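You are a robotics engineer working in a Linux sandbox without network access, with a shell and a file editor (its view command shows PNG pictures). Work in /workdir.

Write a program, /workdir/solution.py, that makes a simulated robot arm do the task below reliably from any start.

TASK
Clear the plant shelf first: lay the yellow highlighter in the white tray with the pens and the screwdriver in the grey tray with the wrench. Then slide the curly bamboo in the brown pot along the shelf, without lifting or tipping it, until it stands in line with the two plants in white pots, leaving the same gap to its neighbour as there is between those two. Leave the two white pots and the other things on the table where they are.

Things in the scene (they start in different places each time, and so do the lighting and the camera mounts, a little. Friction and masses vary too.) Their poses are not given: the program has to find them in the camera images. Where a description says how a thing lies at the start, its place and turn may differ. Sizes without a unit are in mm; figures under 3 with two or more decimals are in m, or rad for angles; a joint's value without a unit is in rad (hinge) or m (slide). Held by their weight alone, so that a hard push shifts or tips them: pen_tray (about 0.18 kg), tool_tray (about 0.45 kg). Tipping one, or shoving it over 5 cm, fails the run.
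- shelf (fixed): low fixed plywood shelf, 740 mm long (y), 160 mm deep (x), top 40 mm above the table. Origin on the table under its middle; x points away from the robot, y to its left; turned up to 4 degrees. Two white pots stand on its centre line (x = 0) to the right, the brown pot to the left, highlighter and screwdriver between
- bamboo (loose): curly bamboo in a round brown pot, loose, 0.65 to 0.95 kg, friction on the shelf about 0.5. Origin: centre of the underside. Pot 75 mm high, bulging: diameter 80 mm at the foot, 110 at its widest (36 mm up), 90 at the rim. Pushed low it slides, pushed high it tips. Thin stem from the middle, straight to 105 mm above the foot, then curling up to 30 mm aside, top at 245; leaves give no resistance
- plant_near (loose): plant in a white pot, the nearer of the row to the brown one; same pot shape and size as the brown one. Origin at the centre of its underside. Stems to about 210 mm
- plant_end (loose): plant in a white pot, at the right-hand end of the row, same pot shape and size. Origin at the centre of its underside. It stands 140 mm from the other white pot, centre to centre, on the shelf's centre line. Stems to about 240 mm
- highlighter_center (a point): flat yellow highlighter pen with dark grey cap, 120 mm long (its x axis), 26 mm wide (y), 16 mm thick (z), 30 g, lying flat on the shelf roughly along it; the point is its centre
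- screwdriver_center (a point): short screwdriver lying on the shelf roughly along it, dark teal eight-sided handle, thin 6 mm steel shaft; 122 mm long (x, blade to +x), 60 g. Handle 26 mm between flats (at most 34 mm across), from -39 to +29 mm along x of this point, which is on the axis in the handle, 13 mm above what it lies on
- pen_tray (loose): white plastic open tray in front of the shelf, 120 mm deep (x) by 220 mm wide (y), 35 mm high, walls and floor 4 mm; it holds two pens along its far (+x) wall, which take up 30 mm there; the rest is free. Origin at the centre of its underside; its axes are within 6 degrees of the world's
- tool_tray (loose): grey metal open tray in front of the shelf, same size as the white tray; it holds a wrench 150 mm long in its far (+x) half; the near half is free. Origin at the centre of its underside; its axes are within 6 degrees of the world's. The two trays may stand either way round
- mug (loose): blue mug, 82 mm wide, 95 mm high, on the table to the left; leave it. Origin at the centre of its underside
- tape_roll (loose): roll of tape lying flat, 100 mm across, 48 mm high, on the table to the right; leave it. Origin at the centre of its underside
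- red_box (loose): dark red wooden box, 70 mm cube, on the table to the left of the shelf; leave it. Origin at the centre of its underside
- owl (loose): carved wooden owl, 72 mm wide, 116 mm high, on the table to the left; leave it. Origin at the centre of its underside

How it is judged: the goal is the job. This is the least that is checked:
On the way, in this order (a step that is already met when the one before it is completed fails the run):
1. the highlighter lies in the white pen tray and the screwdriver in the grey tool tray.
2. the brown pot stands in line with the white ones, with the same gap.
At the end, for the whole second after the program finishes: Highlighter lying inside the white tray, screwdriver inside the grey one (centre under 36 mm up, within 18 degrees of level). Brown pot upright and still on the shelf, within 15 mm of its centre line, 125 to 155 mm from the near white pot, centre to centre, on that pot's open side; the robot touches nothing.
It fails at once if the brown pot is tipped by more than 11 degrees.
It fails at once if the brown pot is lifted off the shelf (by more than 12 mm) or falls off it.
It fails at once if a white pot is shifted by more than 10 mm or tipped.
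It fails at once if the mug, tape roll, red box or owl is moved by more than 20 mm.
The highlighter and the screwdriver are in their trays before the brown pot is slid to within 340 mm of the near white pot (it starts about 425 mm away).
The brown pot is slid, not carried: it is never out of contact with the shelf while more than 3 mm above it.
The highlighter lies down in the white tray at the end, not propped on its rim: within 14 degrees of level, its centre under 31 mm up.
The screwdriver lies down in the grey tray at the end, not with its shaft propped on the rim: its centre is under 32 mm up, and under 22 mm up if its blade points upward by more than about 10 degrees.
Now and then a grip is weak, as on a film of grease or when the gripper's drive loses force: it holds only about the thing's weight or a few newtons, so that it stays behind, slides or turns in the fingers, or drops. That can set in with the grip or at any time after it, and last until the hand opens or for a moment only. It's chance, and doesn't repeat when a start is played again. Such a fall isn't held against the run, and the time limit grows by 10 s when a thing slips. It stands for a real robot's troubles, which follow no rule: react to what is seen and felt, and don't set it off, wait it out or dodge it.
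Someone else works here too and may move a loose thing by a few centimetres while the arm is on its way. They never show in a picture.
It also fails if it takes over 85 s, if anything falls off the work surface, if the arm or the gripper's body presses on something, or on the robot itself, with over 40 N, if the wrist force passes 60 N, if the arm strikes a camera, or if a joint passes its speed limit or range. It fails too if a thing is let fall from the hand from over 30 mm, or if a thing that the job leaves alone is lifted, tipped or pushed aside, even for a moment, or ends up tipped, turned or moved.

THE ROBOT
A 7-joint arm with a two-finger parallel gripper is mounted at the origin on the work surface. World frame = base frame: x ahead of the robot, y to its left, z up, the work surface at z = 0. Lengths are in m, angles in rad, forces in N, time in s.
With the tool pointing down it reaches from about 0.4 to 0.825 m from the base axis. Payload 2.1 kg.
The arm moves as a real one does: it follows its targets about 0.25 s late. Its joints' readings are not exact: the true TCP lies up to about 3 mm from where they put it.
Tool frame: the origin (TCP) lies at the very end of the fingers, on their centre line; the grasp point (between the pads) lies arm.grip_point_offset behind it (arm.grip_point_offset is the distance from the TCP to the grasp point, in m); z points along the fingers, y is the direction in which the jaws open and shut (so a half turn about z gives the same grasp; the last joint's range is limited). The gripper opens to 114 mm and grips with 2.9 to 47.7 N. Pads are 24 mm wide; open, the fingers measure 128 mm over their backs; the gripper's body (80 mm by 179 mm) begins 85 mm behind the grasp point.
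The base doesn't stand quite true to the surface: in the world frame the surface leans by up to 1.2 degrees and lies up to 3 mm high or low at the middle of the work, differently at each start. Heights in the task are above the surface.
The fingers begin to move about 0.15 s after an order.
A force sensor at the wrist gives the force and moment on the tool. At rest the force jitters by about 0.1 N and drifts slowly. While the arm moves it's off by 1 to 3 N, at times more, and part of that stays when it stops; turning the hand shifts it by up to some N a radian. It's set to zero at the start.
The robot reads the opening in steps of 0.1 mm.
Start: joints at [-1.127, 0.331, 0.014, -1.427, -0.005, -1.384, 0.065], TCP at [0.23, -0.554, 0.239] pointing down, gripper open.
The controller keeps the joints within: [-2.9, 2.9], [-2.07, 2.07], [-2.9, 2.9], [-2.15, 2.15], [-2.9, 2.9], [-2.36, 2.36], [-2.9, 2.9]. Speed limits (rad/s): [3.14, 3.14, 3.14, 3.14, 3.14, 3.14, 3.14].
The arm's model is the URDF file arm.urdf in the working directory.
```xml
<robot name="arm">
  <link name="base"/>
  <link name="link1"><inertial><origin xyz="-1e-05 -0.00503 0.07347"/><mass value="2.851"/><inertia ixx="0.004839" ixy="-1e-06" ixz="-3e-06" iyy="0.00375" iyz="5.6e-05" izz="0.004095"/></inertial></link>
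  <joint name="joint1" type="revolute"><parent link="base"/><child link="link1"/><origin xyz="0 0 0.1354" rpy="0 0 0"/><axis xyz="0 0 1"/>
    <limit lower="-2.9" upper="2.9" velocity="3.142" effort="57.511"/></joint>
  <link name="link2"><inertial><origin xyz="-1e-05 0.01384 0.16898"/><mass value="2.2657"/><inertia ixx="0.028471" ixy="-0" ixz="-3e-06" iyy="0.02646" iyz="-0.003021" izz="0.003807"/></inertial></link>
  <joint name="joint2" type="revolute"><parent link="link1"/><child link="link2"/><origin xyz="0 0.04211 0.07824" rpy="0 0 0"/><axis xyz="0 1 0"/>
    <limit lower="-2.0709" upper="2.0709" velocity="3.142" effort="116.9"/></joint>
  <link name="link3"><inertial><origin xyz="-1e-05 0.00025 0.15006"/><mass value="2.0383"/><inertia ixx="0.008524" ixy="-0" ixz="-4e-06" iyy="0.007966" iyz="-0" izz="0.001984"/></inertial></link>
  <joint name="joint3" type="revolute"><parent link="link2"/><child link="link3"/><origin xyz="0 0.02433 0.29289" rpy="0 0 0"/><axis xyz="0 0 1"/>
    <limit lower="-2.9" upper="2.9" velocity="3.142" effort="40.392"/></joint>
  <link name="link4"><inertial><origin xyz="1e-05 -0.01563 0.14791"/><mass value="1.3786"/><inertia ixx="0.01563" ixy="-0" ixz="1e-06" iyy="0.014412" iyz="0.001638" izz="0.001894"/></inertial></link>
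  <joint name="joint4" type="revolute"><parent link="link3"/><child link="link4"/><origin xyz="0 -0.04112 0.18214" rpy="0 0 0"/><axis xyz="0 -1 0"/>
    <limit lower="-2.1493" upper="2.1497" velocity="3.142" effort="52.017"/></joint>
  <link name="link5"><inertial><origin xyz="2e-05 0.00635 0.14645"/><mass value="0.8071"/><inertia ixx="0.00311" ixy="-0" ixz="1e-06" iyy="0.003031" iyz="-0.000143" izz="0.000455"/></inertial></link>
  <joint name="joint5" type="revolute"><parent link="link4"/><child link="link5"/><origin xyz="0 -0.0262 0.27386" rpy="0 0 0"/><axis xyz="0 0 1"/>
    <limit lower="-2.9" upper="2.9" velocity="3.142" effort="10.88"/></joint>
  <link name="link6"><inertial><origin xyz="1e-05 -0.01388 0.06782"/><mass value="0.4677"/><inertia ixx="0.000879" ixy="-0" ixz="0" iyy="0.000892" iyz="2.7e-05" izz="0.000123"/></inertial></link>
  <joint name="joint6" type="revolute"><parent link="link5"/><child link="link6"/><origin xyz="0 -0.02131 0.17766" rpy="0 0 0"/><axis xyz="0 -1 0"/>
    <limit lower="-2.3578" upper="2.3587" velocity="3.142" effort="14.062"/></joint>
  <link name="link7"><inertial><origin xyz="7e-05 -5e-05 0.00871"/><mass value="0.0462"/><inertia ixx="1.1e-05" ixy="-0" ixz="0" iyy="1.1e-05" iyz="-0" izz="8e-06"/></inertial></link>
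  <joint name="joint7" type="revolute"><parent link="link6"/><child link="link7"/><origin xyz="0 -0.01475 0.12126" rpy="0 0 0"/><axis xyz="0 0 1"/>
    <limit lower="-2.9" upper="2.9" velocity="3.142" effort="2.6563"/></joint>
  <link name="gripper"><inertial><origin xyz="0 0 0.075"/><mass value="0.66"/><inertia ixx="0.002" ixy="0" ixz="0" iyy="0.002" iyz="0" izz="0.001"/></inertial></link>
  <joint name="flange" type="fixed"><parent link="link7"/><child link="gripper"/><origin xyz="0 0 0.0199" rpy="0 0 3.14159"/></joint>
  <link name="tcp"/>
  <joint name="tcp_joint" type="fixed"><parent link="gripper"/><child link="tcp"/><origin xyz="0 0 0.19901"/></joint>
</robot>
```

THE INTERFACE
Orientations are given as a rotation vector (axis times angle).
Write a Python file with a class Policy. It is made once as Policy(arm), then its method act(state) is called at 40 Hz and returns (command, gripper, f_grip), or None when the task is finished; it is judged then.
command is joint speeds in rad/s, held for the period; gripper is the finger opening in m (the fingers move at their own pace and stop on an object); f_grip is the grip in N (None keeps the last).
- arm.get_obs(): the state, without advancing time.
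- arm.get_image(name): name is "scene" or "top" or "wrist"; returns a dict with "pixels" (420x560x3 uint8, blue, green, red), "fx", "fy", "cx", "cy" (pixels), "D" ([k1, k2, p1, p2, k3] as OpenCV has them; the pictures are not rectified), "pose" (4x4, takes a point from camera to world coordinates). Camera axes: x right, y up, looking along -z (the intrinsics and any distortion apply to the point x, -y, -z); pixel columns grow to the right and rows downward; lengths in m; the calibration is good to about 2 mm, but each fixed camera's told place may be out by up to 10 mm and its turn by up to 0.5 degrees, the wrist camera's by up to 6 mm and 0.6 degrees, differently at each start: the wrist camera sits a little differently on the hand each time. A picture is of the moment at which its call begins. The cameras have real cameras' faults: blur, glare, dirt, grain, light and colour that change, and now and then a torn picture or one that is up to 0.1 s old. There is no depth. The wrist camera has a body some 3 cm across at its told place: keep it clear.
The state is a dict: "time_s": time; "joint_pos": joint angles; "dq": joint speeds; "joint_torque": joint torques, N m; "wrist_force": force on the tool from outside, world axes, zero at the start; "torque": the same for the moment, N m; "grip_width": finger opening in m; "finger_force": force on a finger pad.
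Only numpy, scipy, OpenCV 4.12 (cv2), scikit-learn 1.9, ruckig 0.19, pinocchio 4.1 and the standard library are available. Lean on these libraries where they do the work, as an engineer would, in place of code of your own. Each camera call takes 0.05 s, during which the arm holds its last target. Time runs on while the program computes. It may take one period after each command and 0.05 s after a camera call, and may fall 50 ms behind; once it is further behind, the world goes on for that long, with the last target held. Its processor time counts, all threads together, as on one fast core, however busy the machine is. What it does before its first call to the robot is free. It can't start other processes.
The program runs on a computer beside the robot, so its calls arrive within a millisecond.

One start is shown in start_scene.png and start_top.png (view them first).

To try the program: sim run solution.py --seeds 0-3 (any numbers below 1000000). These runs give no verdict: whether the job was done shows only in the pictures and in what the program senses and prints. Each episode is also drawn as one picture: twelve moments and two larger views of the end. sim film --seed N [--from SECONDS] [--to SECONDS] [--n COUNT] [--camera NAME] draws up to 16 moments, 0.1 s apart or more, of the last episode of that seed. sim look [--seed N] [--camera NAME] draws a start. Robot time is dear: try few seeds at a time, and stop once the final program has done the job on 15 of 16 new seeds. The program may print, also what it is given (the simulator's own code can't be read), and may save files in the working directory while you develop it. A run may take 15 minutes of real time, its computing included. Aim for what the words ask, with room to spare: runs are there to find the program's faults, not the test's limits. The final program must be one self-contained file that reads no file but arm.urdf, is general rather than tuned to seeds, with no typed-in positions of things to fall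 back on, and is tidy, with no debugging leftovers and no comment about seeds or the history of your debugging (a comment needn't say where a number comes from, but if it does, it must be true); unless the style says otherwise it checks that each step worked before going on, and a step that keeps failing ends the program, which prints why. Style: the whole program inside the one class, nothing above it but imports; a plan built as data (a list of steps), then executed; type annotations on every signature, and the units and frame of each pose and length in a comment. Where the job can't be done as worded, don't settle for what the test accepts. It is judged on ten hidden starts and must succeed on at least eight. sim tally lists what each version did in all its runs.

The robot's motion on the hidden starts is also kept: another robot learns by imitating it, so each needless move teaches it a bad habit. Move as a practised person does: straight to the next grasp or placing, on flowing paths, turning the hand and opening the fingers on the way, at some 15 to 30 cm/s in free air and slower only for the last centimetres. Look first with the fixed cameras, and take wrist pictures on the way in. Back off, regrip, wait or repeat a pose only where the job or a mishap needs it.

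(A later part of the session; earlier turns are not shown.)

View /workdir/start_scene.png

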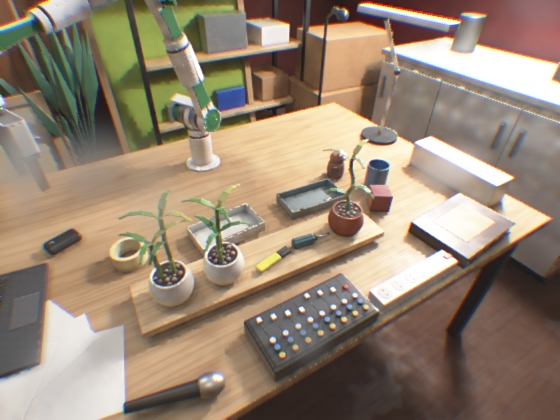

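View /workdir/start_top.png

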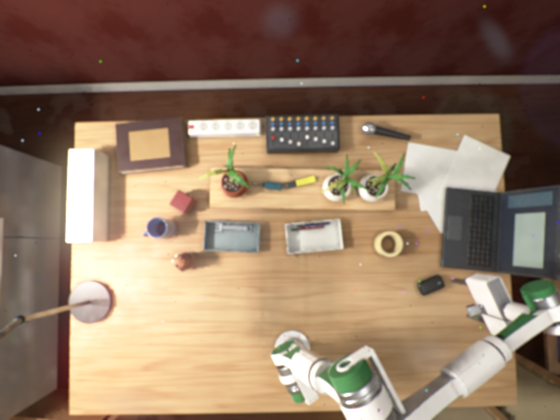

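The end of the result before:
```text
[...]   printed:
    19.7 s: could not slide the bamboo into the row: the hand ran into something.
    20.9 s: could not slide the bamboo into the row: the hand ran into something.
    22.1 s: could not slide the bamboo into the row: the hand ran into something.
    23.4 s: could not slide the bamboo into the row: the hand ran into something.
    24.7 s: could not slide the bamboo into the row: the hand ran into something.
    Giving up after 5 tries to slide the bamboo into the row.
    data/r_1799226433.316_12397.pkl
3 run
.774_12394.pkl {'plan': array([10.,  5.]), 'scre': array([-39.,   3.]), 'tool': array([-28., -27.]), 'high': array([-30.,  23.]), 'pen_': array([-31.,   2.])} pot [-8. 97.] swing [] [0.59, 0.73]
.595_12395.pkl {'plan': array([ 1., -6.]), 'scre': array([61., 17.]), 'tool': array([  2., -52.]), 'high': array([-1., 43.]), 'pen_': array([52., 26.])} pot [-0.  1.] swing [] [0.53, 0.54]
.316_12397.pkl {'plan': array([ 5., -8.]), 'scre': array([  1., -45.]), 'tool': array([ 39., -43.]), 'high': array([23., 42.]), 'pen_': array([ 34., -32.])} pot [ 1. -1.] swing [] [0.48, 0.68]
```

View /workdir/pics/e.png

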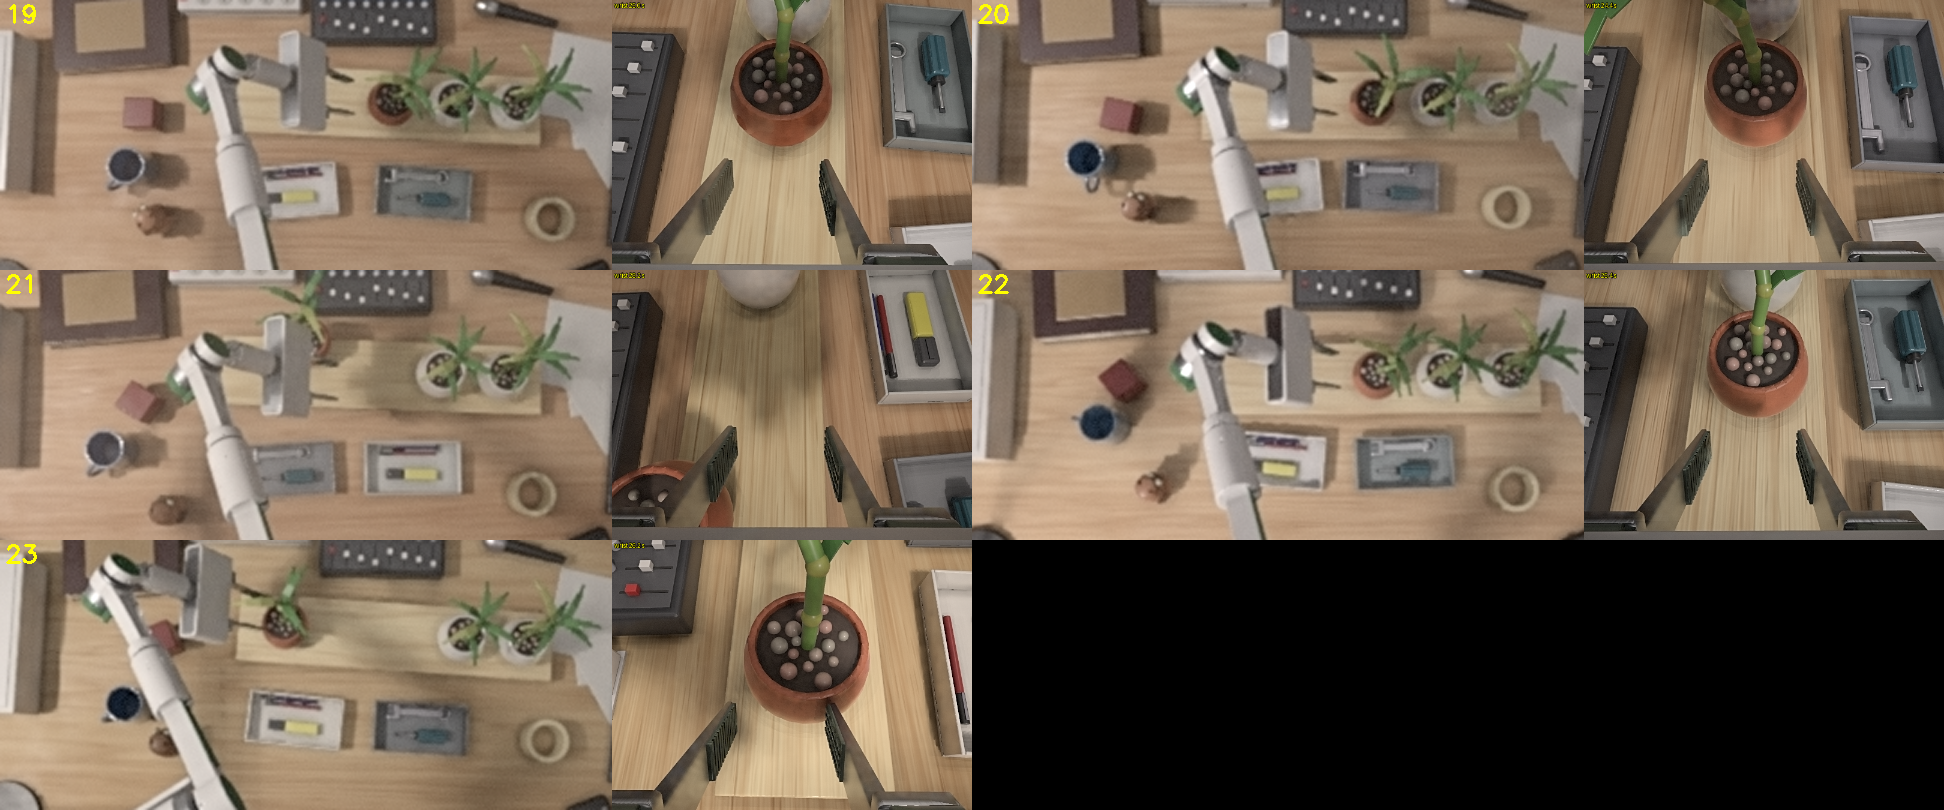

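```bash
cd /workdir; F=data/r_1799226436.774_12394.pkl; python an.py $F m | grep bamboo | cut -c1-110; python - <<'E'
import pickle,cv2,numpy as np
R=pickle.load(open('data/r_1799226436.774_12394.pkl','rb'))
S=[v for v in R['V'] if v['cam']=='scene'];S=[S[i] for i in (0,1,3,6,10,14)]
o=[cv2.resize(cv2.imdecode(v['pixels'][0],1)[100:340,130:450],None,fx=2,fy=2) for v in S]
cv2.imwrite('pics/w.png',np.vstack([np.hstack(o[:3]),np.hstack(o[3:])]))
E
python an.py data/r_1799226383.069_5063.pkl m | grep hand | cut -c1-90
```

View /workdir/pics/w.png

```text
0 0.15 scene loc bamboo [0.663 0.187 0.04  0.    0.   ] 0.11 1.00 tcp [ 0.23  -0.554  0.237]
1 0.30 top loc bamboo [0.684 0.189 0.04  0.    0.   ] 0.62 1.00 tcp [ 0.23  -0.554  0.237]
37 18.76 scene loc bamboo [0.629 0.118 0.04  0.    0.   ] 0.13 1.00 tcp [ 0.416 -0.151  0.052]
38 18.81 scene loc bamboo [0.629 0.117 0.04  0.    0.   ] 0.13 1.00 tcp [ 0.417 -0.151  0.062]
39 18.86 scene loc bamboo [0.655 0.283 0.04  0.    0.   ] 0.17 1.00 tcp [ 0.417 -0.151  0.07 ]
40 19.11 scene loc bamboo [0.655 0.284 0.04  0.    0.   ] 0.17 1.00 tcp [ 0.417 -0.151  0.097]
41 19.36 scene loc bamboo [0.656 0.283 0.04  0.    0.   ] 0.17 1.00 tcp [ 0.422 -0.135  0.12 ]
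42 19.61 scene loc bamboo [0.655 0.284 0.04  0.    0.   ] 0.17 1.00 tcp [ 0.433 -0.081  0.128]
43 19.86 scene loc bamboo [0.654 0.285 0.04  0.    0.   ] 0.17 1.00 tcp [ 0.439 -0.011  0.131]
44 20.11 scene loc bamboo [0.652 0.286 0.04  0.    0.   ] 0.17 1.00 tcp [0.447 0.059 0.133]
45 20.36 scene loc bamboo [0.655 0.284 0.04  0.    0.   ] 0.17 1.00 tcp [0.453 0.128 0.136]
46 20.61 scene loc bamboo [0.653 0.284 0.04  0.    0.   ] 0.16 1.00 tcp [0.46  0.198 0.139]
47 20.86 scene loc bamboo [0.654 0.285 0.04  0.    0.   ] 0.16 1.00 tcp [0.467 0.268 0.141]
48 21.11 scene loc bamboo [0.653 0.284 0.04  0.    0.   ] 0.16 1.00 tcp [0.475 0.334 0.142]
49 21.36 scene loc bamboo [0.656 0.284 0.04  0.    0.   ] 0.17 1.00 tcp [0.504 0.372 0.134]
50 21.61 scene loc bamboo [0.654 0.284 0.04  0.    0.   ] 0.16 1.00 tcp [0.563 0.381 0.123]
51 21.86 scene loc bamboo [0.656 0.283 0.04  0.    0.   ] 0.15 1.00 tcp [0.613 0.377 0.108]
52 22.46 scene loc bamboo [0.657 0.282 0.04  0.    0.   ] 0.14 1.00 tcp [0.627 0.348 0.065]
53 22.71 scene loc bamboo [0.657 0.283 0.04  0.    0.   ] 0.15 1.00 tcp [0.627 0.329 0.065]
54 22.96 scene loc bamboo [0.66 0.28 0.04 0.   0.  ] 0.15 1.00 tcp [0.626 0.301 0.065]
55 23.21 scene loc bamboo [0.666 0.187 0.04  0.    0.   ] 0.12 1.00 tcp [0.624 0.27  0.065]
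56 23.46 scene loc bamboo [0.664 0.182 0.04  0.    0.   ] 0.12 1.00 tcp [0.623 0.242 0.065]
57 23.71 scene loc bamboo [0.671 0.151 0.04  0.    0.   ] 0.12 1.00 tcp [0.621 0.208 0.066]
58 23.96 scene loc bamboo [0.63  0.097 0.04  0.    0.   ] 0.12 1.00 tcp [0.619 0.174 0.066]
59 24.21 scene loc bamboo [0.632 0.067 0.04  0.    0.   ] 0.10 1.00 tcp [0.618 0.14  0.065]
60 24.46 scene loc bamboo [0.633 0.035 0.04  0.    0.   ] 0.11 1.00 tcp [0.617 0.105 0.065]
61 24.71 scene loc bamboo [0.631 0.036 0.04  0.    0.   ] 0.09 1.00 tcp [0.615 0.074 0.065]
62 24.96 scene loc bamboo [ 0.633 -0.024  0.04   0.     0.   ] 0.06 1.00 tcp [0.614 0.039 0.066]
63 25.21 scene loc bamboo [ 0.615 -0.065  0.04   0.     0.   ] 0.09 1.00 tcp [0.613 0.009 0.066]
64 25.46 scene loc bamboo [ 0.603 -0.094  0.04   0.     0.   ] 0.10 1.00 tcp [ 0.611 -0.008  0.066]
65 26.51 scene loc bamboo [ 0.604 -0.095  0.04   0.     0.   ] 0.10 1.00 tcp [0.612 0.022 0.113]
66 26.56 scene loc bamboo [ 0.588 -0.128  0.04   0.     0.   ] 0.12 1.00 tcp [0.612 0.028 0.12 ]
67 26.61 scene loc bamboo [ 0.594 -0.128  0.04   0.     0.   ] 0.12 1.00 tcp [0.612 0.029 0.121]
9 5.75 wrist hand screwdriver [0.028 0.    0.012 0.1   1.   ] 0.00 0.00 tcp [ 0.644 -0.108
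10 5.97 wrist hand screwdriver [0.028 0.    0.012 0.1   1.   ] 0.00 0.00 tcp [ 0.644 -0.10
11 6.20 wrist hand screwdriver [0.028 0.    0.012 0.1   1.   ] 0.00 0.00 tcp [ 0.629 -0.11
12 6.42 wrist hand screwdriver [0.028 0.    0.012 0.1   1.   ] 0.00 0.00 tcp [ 0.585 -0.13
13 6.65 wrist hand screwdriver [0.028 0.    0.012 0.1   1.   ] 0.00 0.00 tcp [ 0.53  -0.15
14 6.88 wrist hand screwdriver [0.028 0.    0.012 0.1   1.   ] 0.00 0.00 tcp [ 0.478 -0.18
15 7.10 wrist hand screwdriver [0.028 0.    0.012 0.1   1.   ] 0.00 0.00 tcp [ 0.437 -0.20
16 7.33 wrist hand screwdriver [0.028 0.    0.012 0.1   1.   ] 0.00 0.00 tcp [ 0.424 -0.21
25 14.38 wrist hand highlighter [0.035 0.    0.008 0.    1.   ] 0.00 0.00 tcp [0.619 0.056
26 14.60 wrist hand highlighter [0.035 0.    0.008 0.    1.   ] 0.00 0.00 tcp [0.566 0.079
27 14.72 wrist hand highlighter [0.035 0.    0.008 0.    1.   ] 0.00 0.00 tcp [0.532 0.088
28 14.95 wrist hand highlighter [0.035 0.    0.008 0.    1.   ] 0.00 0.00 tcp [0.475 0.099
29 15.18 wrist hand highlighter [0.035 0.    0.008 0.    1.   ] 0.00 0.00 tcp [0.437 0.106
```

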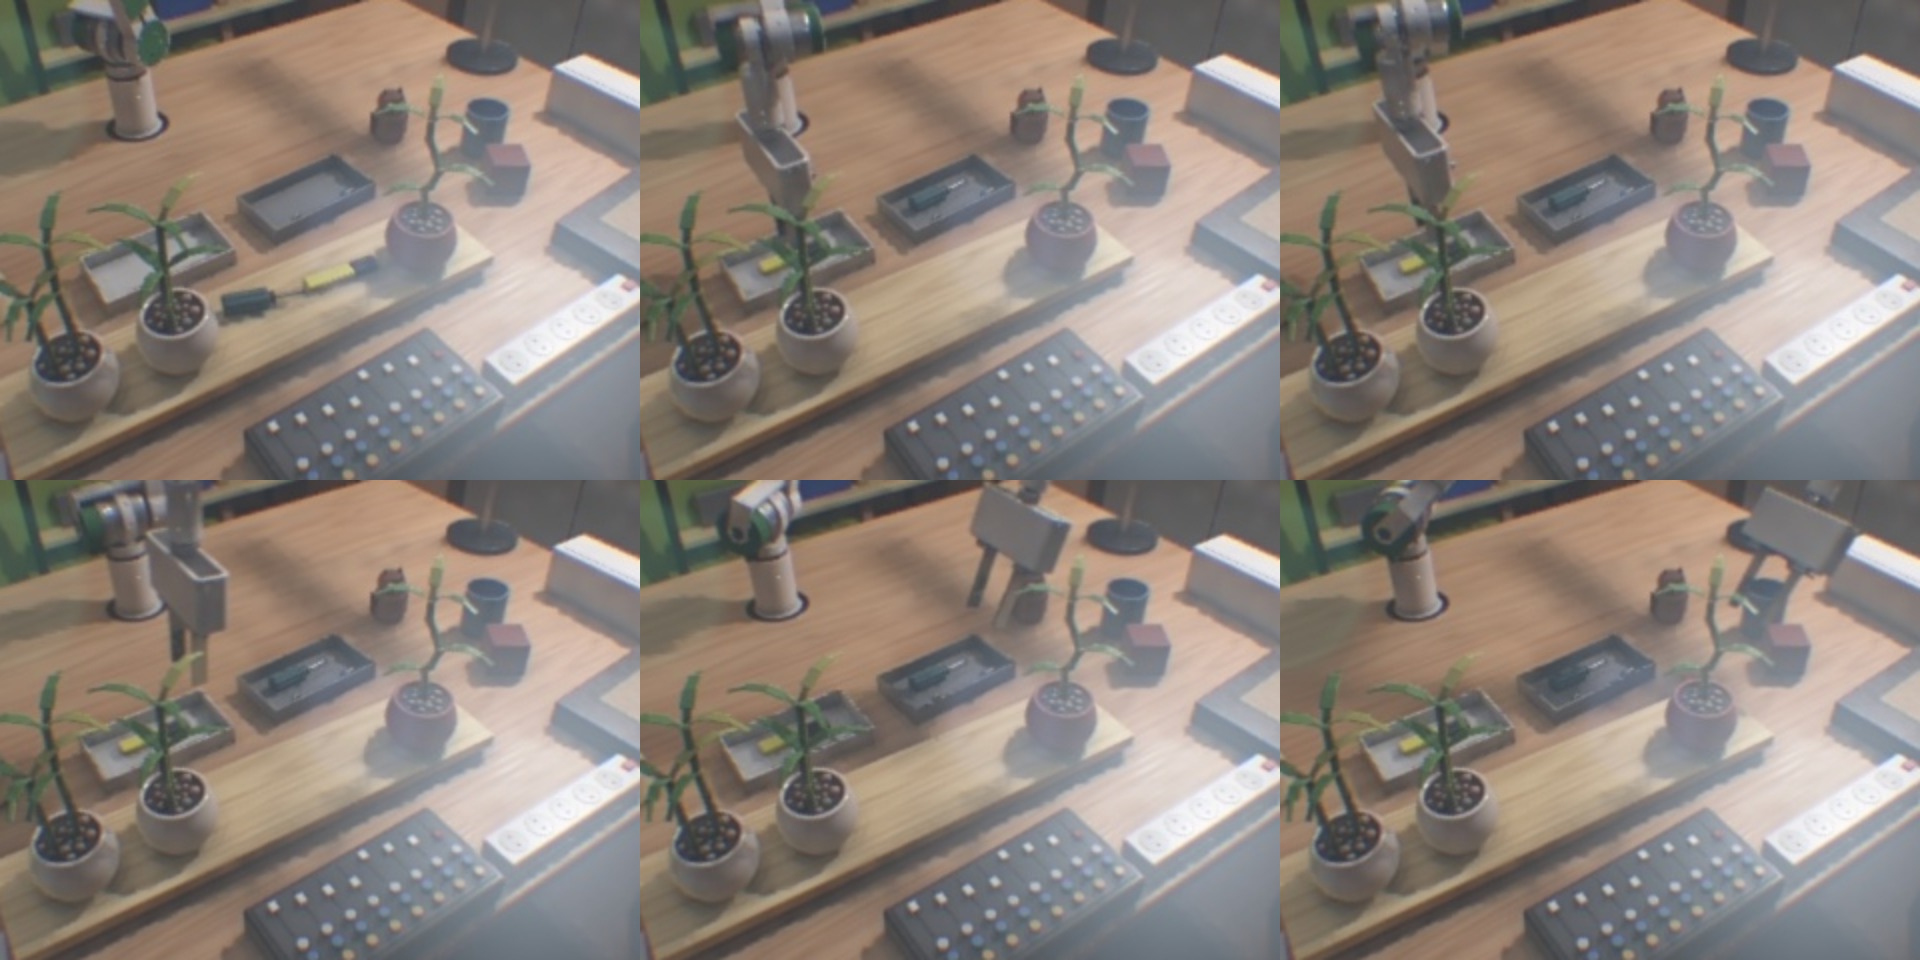

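```bash
cd /workdir; python - <<'E'
from ed import edit
s=open('solution.py').read()
def span(a,b): return s[s.index(a):s.index(b)]
edit([
(span('    def spot_bamboo','    # -------------------------------------------------------------------- plan'),'''    def slide(self) -> Motion:
        """Pushes the pot low down, cradled between the open fingertips, with the hand leaning off the stem."""
        # m, from the pot's centre back to the TCP when both fingertips touch it
        seat = np.sqrt(self.POT_RADIUS ** 2 - self.OPEN ** 2 / 4) + self.PAD_HALF * np.cos(self.PUSH_LEAN)

        def way_left() -> np.ndarray:
            return self.from_scene(self.row_place()) - self.poses["bamboo"][:2]

        def behind(gap: float, lift: float = 0.0) -> np.ndarray:
            """The hand pose `gap` (m) short of the pot and `lift` (m) above the height of the push."""
            yaw = np.arctan2(way_left()[0], -way_left()[1])
            if abs(yaw) > 0.9:
                raise self.Mishap("the bamboo is beside or past its place, where a push cannot bring it back")
            pose = self.pushing(self.poses["bamboo"][:2] + (seat + gap) * self.heading(yaw + np.pi / 2), yaw)
            return pose + [0, 0, lift, 0, 0]

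        def watch() -> None:
            if np.hypot(*(self.actual() - behind(0.0))[:2]) < 0.15:
                self.track("bamboo", self.look("wrist"))
            elif self.state["time_s"] - self.sighted.get("bamboo", 0.0) > 0.5:
                self.spot_bamboo(("scene", "top"), 0.06)

        self.opening, self.grip = self.OPEN, self.GRIP
        yield from self.withdraw(self.CARRY, 0.04)
        self.spot_bamboo(("scene", "top"), 0.06)
        if np.hypot(*way_left()) > self.POT_TOLERANCE:
            yield from self.skirt_plants(behind(0.035, 0.04), watch)
            yield from self.move(lambda: behind(0.035, 0.04), self.FREE_SPEED, 0.035, watch)
            yield from self.move(lambda: behind(0.018), self.DESCENT_SPEED, 0.008, watch)
            nudge = behind(-min(0.015, np.hypot(*way_left())))
            yield from self.move(lambda: nudge, self.PUSH_SPEED / 2, 0.008)
            yield from self.push(nudge, seat)
            yield from self.withdraw(self.CARRY, 0.0005)
            yield from self.arrive(0.015)
        if not self.spot_bamboo(("scene", "top"), 0.06, frames=3):
            raise self.Mishap("the fixed cameras do not show the bamboo")
        if np.hypot(*way_left()) > self.POT_TOLERANCE:
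            raise self.Mishap(f"the bamboo stands {np.hypot(*way_left()) * 1000:.0f} mm from its place")
        print(f"The bamboo stands {np.hypot(*way_left()) * 1000:.1f} mm from its place.")

    def push(self, start: np.ndarray, seat: float) -> Motion:
        """Pushes from a hand pose until the scene camera shows the pot, `seat` (m) ahead of the TCP, in its place."""
        back = seat * self.heading(start[3] + np.pi / 2)
        offsets = [self.from_scene(back)]  # m, world x and y: the TCP less the scene camera's pot

        def finish() -> np.ndarray:
            return self.pushing(self.row_place() + np.median(offsets[-5:], axis=0), start[3])

        def watch() -> None:
            tcp = self.actual()[:2]
            self.poses["bamboo"][:2] = tcp - back
            if self.spot_bamboo(("scene",), 0.036) and np.hypot(*(tcp - start[:2])) > 0.02:
                offsets.append(tcp - self.scene_xy["bamboo"])
            if np.hypot(*(np.median(offsets[-5:], axis=0) - offsets[0])) > 0.025:
                raise self.Mishap("the bamboo is not between the fingertips")

        yield from self.move(finish, self.PUSH_SPEED, 0.025, watch)
        deadline = self.state["time_s"] + 2.0
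        while np.hypot(*(finish() - self.actual())[:2]) > 0.0015 and self.state["time_s"] < deadline:
            yield from self.advance(finish(), self.PUSH_SPEED / 2, watch)

'''),
('''    def held_area(''','''    def spot_bamboo(self, cameras: Sequence[str], reach: float, frames: int = 1) -> bool:
        """Updates the bamboo's pose from the first of these fixed cameras that shows it within `reach` (m)."""
        for camera in cameras:
            shift = self.top_to_scene if camera == "top" else 0.0
            guess = self.poses["bamboo"][:2] - self.from_scene(np.zeros(2)) - shift
            found = self.locate(self.look(camera, frames), "bamboo", np.r_[guess, self.SHELF_TOP, 0, 0], reach)
            if found.score > self.MIN_SCORE:
                self.scene_xy["bamboo"] = xy = found.pose[:2] + shift
                self.poses["bamboo"][:3] = *self.from_scene(xy), self.table(xy) + self.SHELF_TOP
                return True
        return False

    def held_area('''),
('''    def row_place(''','''    def pushing(self, xy: np.ndarray, yaw: float) -> np.ndarray:
        """The hand pose of the push, with the TCP at a world x and y."""
        return np.r_[xy, self.table(xy) + self.SHELF_TOP + self.PUSH_HEIGHT, yaw, self.PUSH_LEAN]

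    def row_place('''),
('''        self.scene_xy[name] = fits[0].pose[:2]
''','''        self.first_fits[name] = fits
'''),
(span('        # The row is extended','    def find_items'),'''
'''),
('''    def orient(''','''    def align_cameras(self, scene: View) -> None:
        """Puts everything in the scene camera's terms, by way of the top camera where glare hides a thing."""
        gaps = [fits[0].pose[:2] - fits[1].pose[:2] for fits in self.first_fits.values()
                if min(fit.score for fit in fits) > self.MIN_SCORE]
        self.top_to_scene = np.median(gaps, axis=0) if gaps else np.zeros(2)
        self.scene_errors["top"] = -self.top_to_scene / 2
        for name, (in_scene, in_top) in self.first_fits.items():
            clear = in_scene.score > min(self.MIN_SCORE, in_top.score)
            self.scene_xy[name] = in_scene.pose[:2] if clear else in_top.pose[:2] + self.top_to_scene
        # The row is extended from the white pots, so they are pinned down by their sharpest edge.
        for name in self.POTS[1:]:
            guess = np.r_[self.scene_xy[name], self.SHELF_TOP, 0, 0]
            mouth = self.match(scene, "white_mouth", [guess], (0.006, 0.006), 0.0005)
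            if mouth.score > 0.5 * self.MIN_SCORE:
                self.scene_xy[name] = mouth.pose[:2]

    def orient('''),
('''        self.scene_errors["plant_near"] = self.poses["plant_near"][:2] - self.scene_xy["plant_near"]
''','''        self.align_cameras(views[0])
'''),
('''        self.scene_errors.setdefault(name, self.poses[name][:2] - self.scene_xy[name])
''','''        error = self.poses[name][:2] - self.scene_xy[name]
        if name not in self.strayed and np.hypot(*(error - self.scene_errors["top"])) < 0.022:  # else it was moved
            self.scene_errors.setdefault(name, error)
'''),
('''        self.scene_errors: dict[str, np.ndarray] = {}  # m, world x and y: wrist minus scene camera
''','''        self.first_fits: dict[str, list[Policy.Match]] = {}  # in the first scene and top pictures
        self.top_to_scene = np.zeros(2)  # m, world x and y: scene minus top camera
        self.scene_errors: dict[str, np.ndarray] = {}  # m, world x and y: true minus scene camera, by witness
'''),
('self.touch(top, 0.0)','self.touch(top, -0.001)'),
('1.2 * pull * across','1.4 * pull * across'),
('''                goal[2] += 0.001 * (self.state["wrist_force"][2] - unloaded - self.DRAW_FORCE) * self.PERIOD
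''','''                press = self.state["wrist_force"][2] - unloaded
                goal[2] += 0.001 * (press - np.clip(press, *self.DRAW_FORCE)) * self.PERIOD  # m/s per N
'''),
('TOUCH_FORCE, DRAW_FORCE, BUMP_FORCE = 3.0, 4.0, 30.0  # N','TOUCH_FORCE, BUMP_FORCE = 3.0, 30.0  # N\n    DRAW_FORCE = (4.0, 12.0)  # N, least and most pressure on an item that is drawn along'),
('''            if np.hypot(*(self.actual() - behind(0.0))[:2]) < 0.15:
                self.track("bamboo", self.look("wrist"))
            elif self.state["time_s"] - self.sighted.get("bamboo", 0.0) > 0.5:
                self.spot_bamboo(("scene", "top"), 0.06)
''','''            near = np.hypot(*(self.actual() - behind(0.0))[:2]) < 0.14
            if near:
                self.track("bamboo", self.look("wrist"))
            if self.state["time_s"] - self.sighted.get("bamboo", 0.0) > 0.5:
                self.spot_bamboo(("scene",) if near else ("scene", "top"), 0.06)
'''),
])
E
sed -i "s/for n in ('highlighter','screwdriver','pen_tray','tool_tray','bamboo'):/for n in ('bamboo',g.choice(['highlighter','screwdriver','pen_tray','tool_tray'])):/" moved.txt
cat solution.py dbg.txt moved.txt > devmoved.py;  sim run devmoved.py --seeds 21,23 | tee r5.txt | grep -v drawn; python gt.py r5.txt; python an.py $(grep -o 'data/r_.*' r5.txt | head -1) m | grep bamboo | cut -c1-110
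sed -i 's/r=(r\[0\],r\[1\],2.9)/r=(r[0],.02575 if st["time_s"]<s.t0+.35 else 0,2.9)/' swing.txt
(cat solution.py dbg.txt; echo "SHIFT=dict(highlighter=-.025,screwdriver=-.02)"; cat swing.txt) > devswing.py; sim run devswing.py --seeds 19-20 | tee r4.txt | grep -v drawn; python summ.py r4.txt
(cat solution.py dbg.txt; echo "SALT=1;WHEN=(0.7,1.45)"; cat slip.txt) > devslip.py; sim run devslip.py --seeds 18 | tee r3.txt | grep -v drawn; cat r4.txt r5.txt r3.txt > r45.txt; python ends.py r45.txt
```

View /workdir/pics/e.png

```text
seed 21: ran (27.42 s, 0.2 s of it while the program computed)
  peaks (forces smoothed over 0.04 s; joint_speed as a share of its limit): {'wrist_N': 16.69, 'joint_speed': 0.37}
  printed:
    The bamboo stands 5.6 mm from its place.
    The shelf is cleared and the bamboo is in line.
    data/r_1799226559.054_24491.pkl
seed 23: ran (28.67 s, 0.37 s of it while the program computed)
  peaks (forces smoothed over 0.04 s; joint_speed as a share of its limit): {'wrist_N': 18.55, 'joint_speed': 0.28}
  printed:
    13.4 s: could not lay the highlighter in the pen_tray: the highlighter slipped out of the fingers.
    The bamboo stands 3.0 mm from its place.
    The shelf is cleared and the bamboo is in line.
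    data/r_1799226569.797_24490.pkl
2 run
/workdir/pics/film_47_21.png pot x off the shelf centre line 2.0 mm (shelf depth seen 159)
/workdir/pics/film_47_23.png pot x off the shelf centre line -1.0 mm (shelf depth seen 160)
0 0.15 scene loc bamboo [0.663 0.187 0.04  0.    0.   ] 0.11 1.00 tcp [ 0.23  -0.554  0.237]
1 0.30 top loc bamboo [0.684 0.189 0.04  0.    0.   ] 0.62 1.00 tcp [ 0.23  -0.554  0.237]
29 17.12 scene loc bamboo [0.655 0.283 0.04  0.    0.   ] 0.16 1.00 tcp [ 0.416 -0.152  0.052]
30 17.18 top loc bamboo [0.684 0.19  0.04  0.    0.   ] 0.63 1.00 tcp [ 0.417 -0.153  0.062]
31 17.43 scene loc bamboo [0.706 0.227 0.04  0.    0.   ] 0.11 1.00 tcp [ 0.416 -0.153  0.095]
32 17.48 top loc bamboo [0.684 0.19  0.04  0.    0.   ] 0.63 1.00 tcp [ 0.416 -0.153  0.101]
33 17.73 scene loc bamboo [0.706 0.231 0.04  0.    0.   ] 0.11 1.00 tcp [ 0.421 -0.135  0.122]
34 17.77 top loc bamboo [0.684 0.19  0.04  0.    0.   ] 0.63 1.00 tcp [ 0.423 -0.128  0.124]
35 18.02 scene loc bamboo [0.708 0.227 0.04  0.    0.   ] 0.10 1.00 tcp [ 0.427 -0.077  0.129]
36 18.07 top loc bamboo [0.684 0.19  0.04  0.    0.   ] 0.62 1.00 tcp [ 0.426 -0.067  0.13 ]
37 18.30 scene loc bamboo [0.709 0.223 0.04  0.    0.   ] 0.11 1.00 tcp [ 0.429 -0.015  0.132]
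38 18.35 top loc bamboo [0.684 0.19  0.04  0.    0.   ] 0.63 1.00 tcp [ 0.429 -0.004  0.132]
39 18.60 scene loc bamboo [0.708 0.223 0.04  0.    0.   ] 0.11 1.00 tcp [0.433 0.054 0.135]
40 18.65 top loc bamboo [0.684 0.19  0.04  0.    0.   ] 0.62 1.00 tcp [0.433 0.065 0.135]
41 18.90 scene loc bamboo [0.664 0.186 0.04  0.    0.   ] 0.12 1.00 tcp [0.436 0.125 0.138]
42 18.95 top loc bamboo [0.684 0.19  0.04  0.    0.   ] 0.62 1.00 tcp [0.437 0.137 0.138]
43 19.18 scene loc bamboo [0.709 0.223 0.04  0.    0.   ] 0.11 1.00 tcp [0.439 0.19  0.14 ]
44 19.23 top loc bamboo [0.684 0.189 0.04  0.    0.   ] 0.62 1.00 tcp [0.44  0.202 0.141]
45 19.48 scene loc bamboo [0.627 0.119 0.04  0.    0.   ] 0.14 1.00 tcp [0.446 0.251 0.139]
46 19.52 top loc bamboo [0.684 0.19  0.04  0.    0.   ] 0.63 1.00 tcp [0.451 0.257 0.138]
47 19.77 scene loc bamboo [0.708 0.225 0.04  0.    0.   ] 0.11 1.00 tcp [0.487 0.275 0.133]
48 19.82 top loc bamboo [0.684 0.19  0.04  0.    0.   ] 0.62 1.00 tcp [0.498 0.277 0.131]
49 20.05 wrist loc bamboo [0.675 0.181 0.038 0.    0.   ] 0.70 0.59 tcp [0.547 0.278 0.126]
50 20.30 wrist loc bamboo [0.673 0.181 0.038 0.    0.   ] 0.61 1.00 tcp [0.61  0.28  0.119]
51 20.55 wrist loc bamboo [0.674 0.184 0.038 0.    0.   ] 0.61 1.00 tcp [0.663 0.274 0.107]
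52 21.15 scene loc bamboo [0.668 0.185 0.04  0.    0.   ] 0.37 1.00 tcp [0.679 0.246 0.064]
53 21.40 scene loc bamboo [0.667 0.182 0.04  0.    0.   ] 0.36 1.00 tcp [0.678 0.23  0.065]
54 21.65 scene loc bamboo [0.629 0.116 0.04  0.    0.   ] 0.12 1.00 tcp [0.675 0.201 0.065]
55 21.90 scene loc bamboo [0.629 0.12  0.04  0.    0.   ] 0.11 1.00 tcp [0.672 0.169 0.066]
56 22.15 scene loc bamboo [0.633 0.095 0.04  0.    0.   ] 0.11 1.00 tcp [0.669 0.136 0.066]
57 22.40 scene loc bamboo [0.613 0.019 0.04  0.    0.   ] 0.09 1.00 tcp [0.665 0.104 0.066]
58 22.65 scene loc bamboo [0.645 0.025 0.04  0.    0.   ] 0.12 1.00 tcp [0.662 0.072 0.066]
59 22.90 scene loc bamboo [ 0.643 -0.009  0.04   0.     0.   ] 0.18 1.00 tcp [0.658 0.039 0.066]
60 23.15 scene loc bamboo [ 0.641 -0.039  0.04   0.     0.   ] 0.20 1.00 tcp [0.655 0.008 0.067]
61 23.40 scene loc bamboo [ 0.637 -0.053  0.04   0.     0.   ] 0.22 1.00 tcp [ 0.653 -0.006  0.067]
62 23.65 scene loc bamboo [ 0.638 -0.057  0.04   0.     0.   ] 0.23 1.00 tcp [ 0.652 -0.01   0.067]
63 23.90 scene loc bamboo [ 0.637 -0.059  0.04   0.     0.   ] 0.22 1.00 tcp [ 0.651 -0.011  0.067]
64 24.15 scene loc bamboo [ 0.636 -0.059  0.04   0.     0.   ] 0.23 1.00 tcp [ 0.651 -0.011  0.067]
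65 24.40 scene loc bamboo [ 0.635 -0.059  0.04   0.     0.   ] 0.23 1.00 tcp [ 0.651 -0.011  0.067]
66 24.65 scene loc bamboo [ 0.635 -0.059  0.04   0.     0.   ] 0.23 1.00 tcp [ 0.651 -0.011  0.067]
67 25.73 scene loc bamboo [ 0.635 -0.06   0.04   0.     0.   ] 0.23 1.00 tcp [0.653 0.021 0.114]
68 25.88 top loc bamboo [ 0.655 -0.058  0.04   0.     0.   ] 0.56 1.00 tcp [0.654 0.027 0.121]
seed 19: ran (25.08 s, 0.26 s of it while the program computed)
  peaks (forces smoothed over 0.04 s; joint_speed as a share of its limit): {'wrist_N': 16.04, 'joint_speed': 0.31}
  printed:
    The bamboo stands 2.8 mm from its place.
    The shelf is cleared and the bamboo is in line.
    data/r_1799226617.237_32009.pkl
seed 20: ran (25.48 s, 0.28 s of it while the program computed)
  peaks (forces smoothed over 0.04 s; joint_speed as a share of its limit): {'wrist_N': 13.03, 'joint_speed': 0.31}
  printed:
    The bamboo stands 2.2 mm from its place.
    The shelf is cleared and the bamboo is in line.
    data/r_1799226619.171_32008.pkl
2 run
.237_32009.pkl {'top': array([9., 3.]), 'scre': array([12.,  2.]), 'tool': array([17., -2.]), 'high': array([16., -4.]), 'pen_': array([18., -2.])} pot [-1.  0.] swing [] [0.53, 0.66]
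.171_32008.pkl {'top': array([-1., -4.]), 'scre': array([ 7., 14.]), 'tool': array([1., 1.]), 'high': array([-1.,  6.]), 'pen_': array([-6.,  5.])} pot [ 1. -2.] swing [] [0.55, 0.68]
seed 18: ran (47.13 s, 0.92 s of it while the program computed)
  peaks (forces smoothed over 0.04 s; joint_speed as a share of its limit): {'wrist_N': 17.74, 'joint_speed': 0.31}
  printed:
    drop highlighter at 5.69 after 0.84
    6.3 s: could not lay the highlighter in the pen_tray: the highlighter slipped out of the fingers.
    drop screwdriver at 28.5 after 1.12
    29.1 s: could not lay the screwdriver in the tool_tray: the screwdriver slipped out of the fingers.
    The bamboo stands 1.8 mm from its place.
    The shelf is cleared and the bamboo is in line.
    data/r_1799226689.148_6437.pkl
1 run
```

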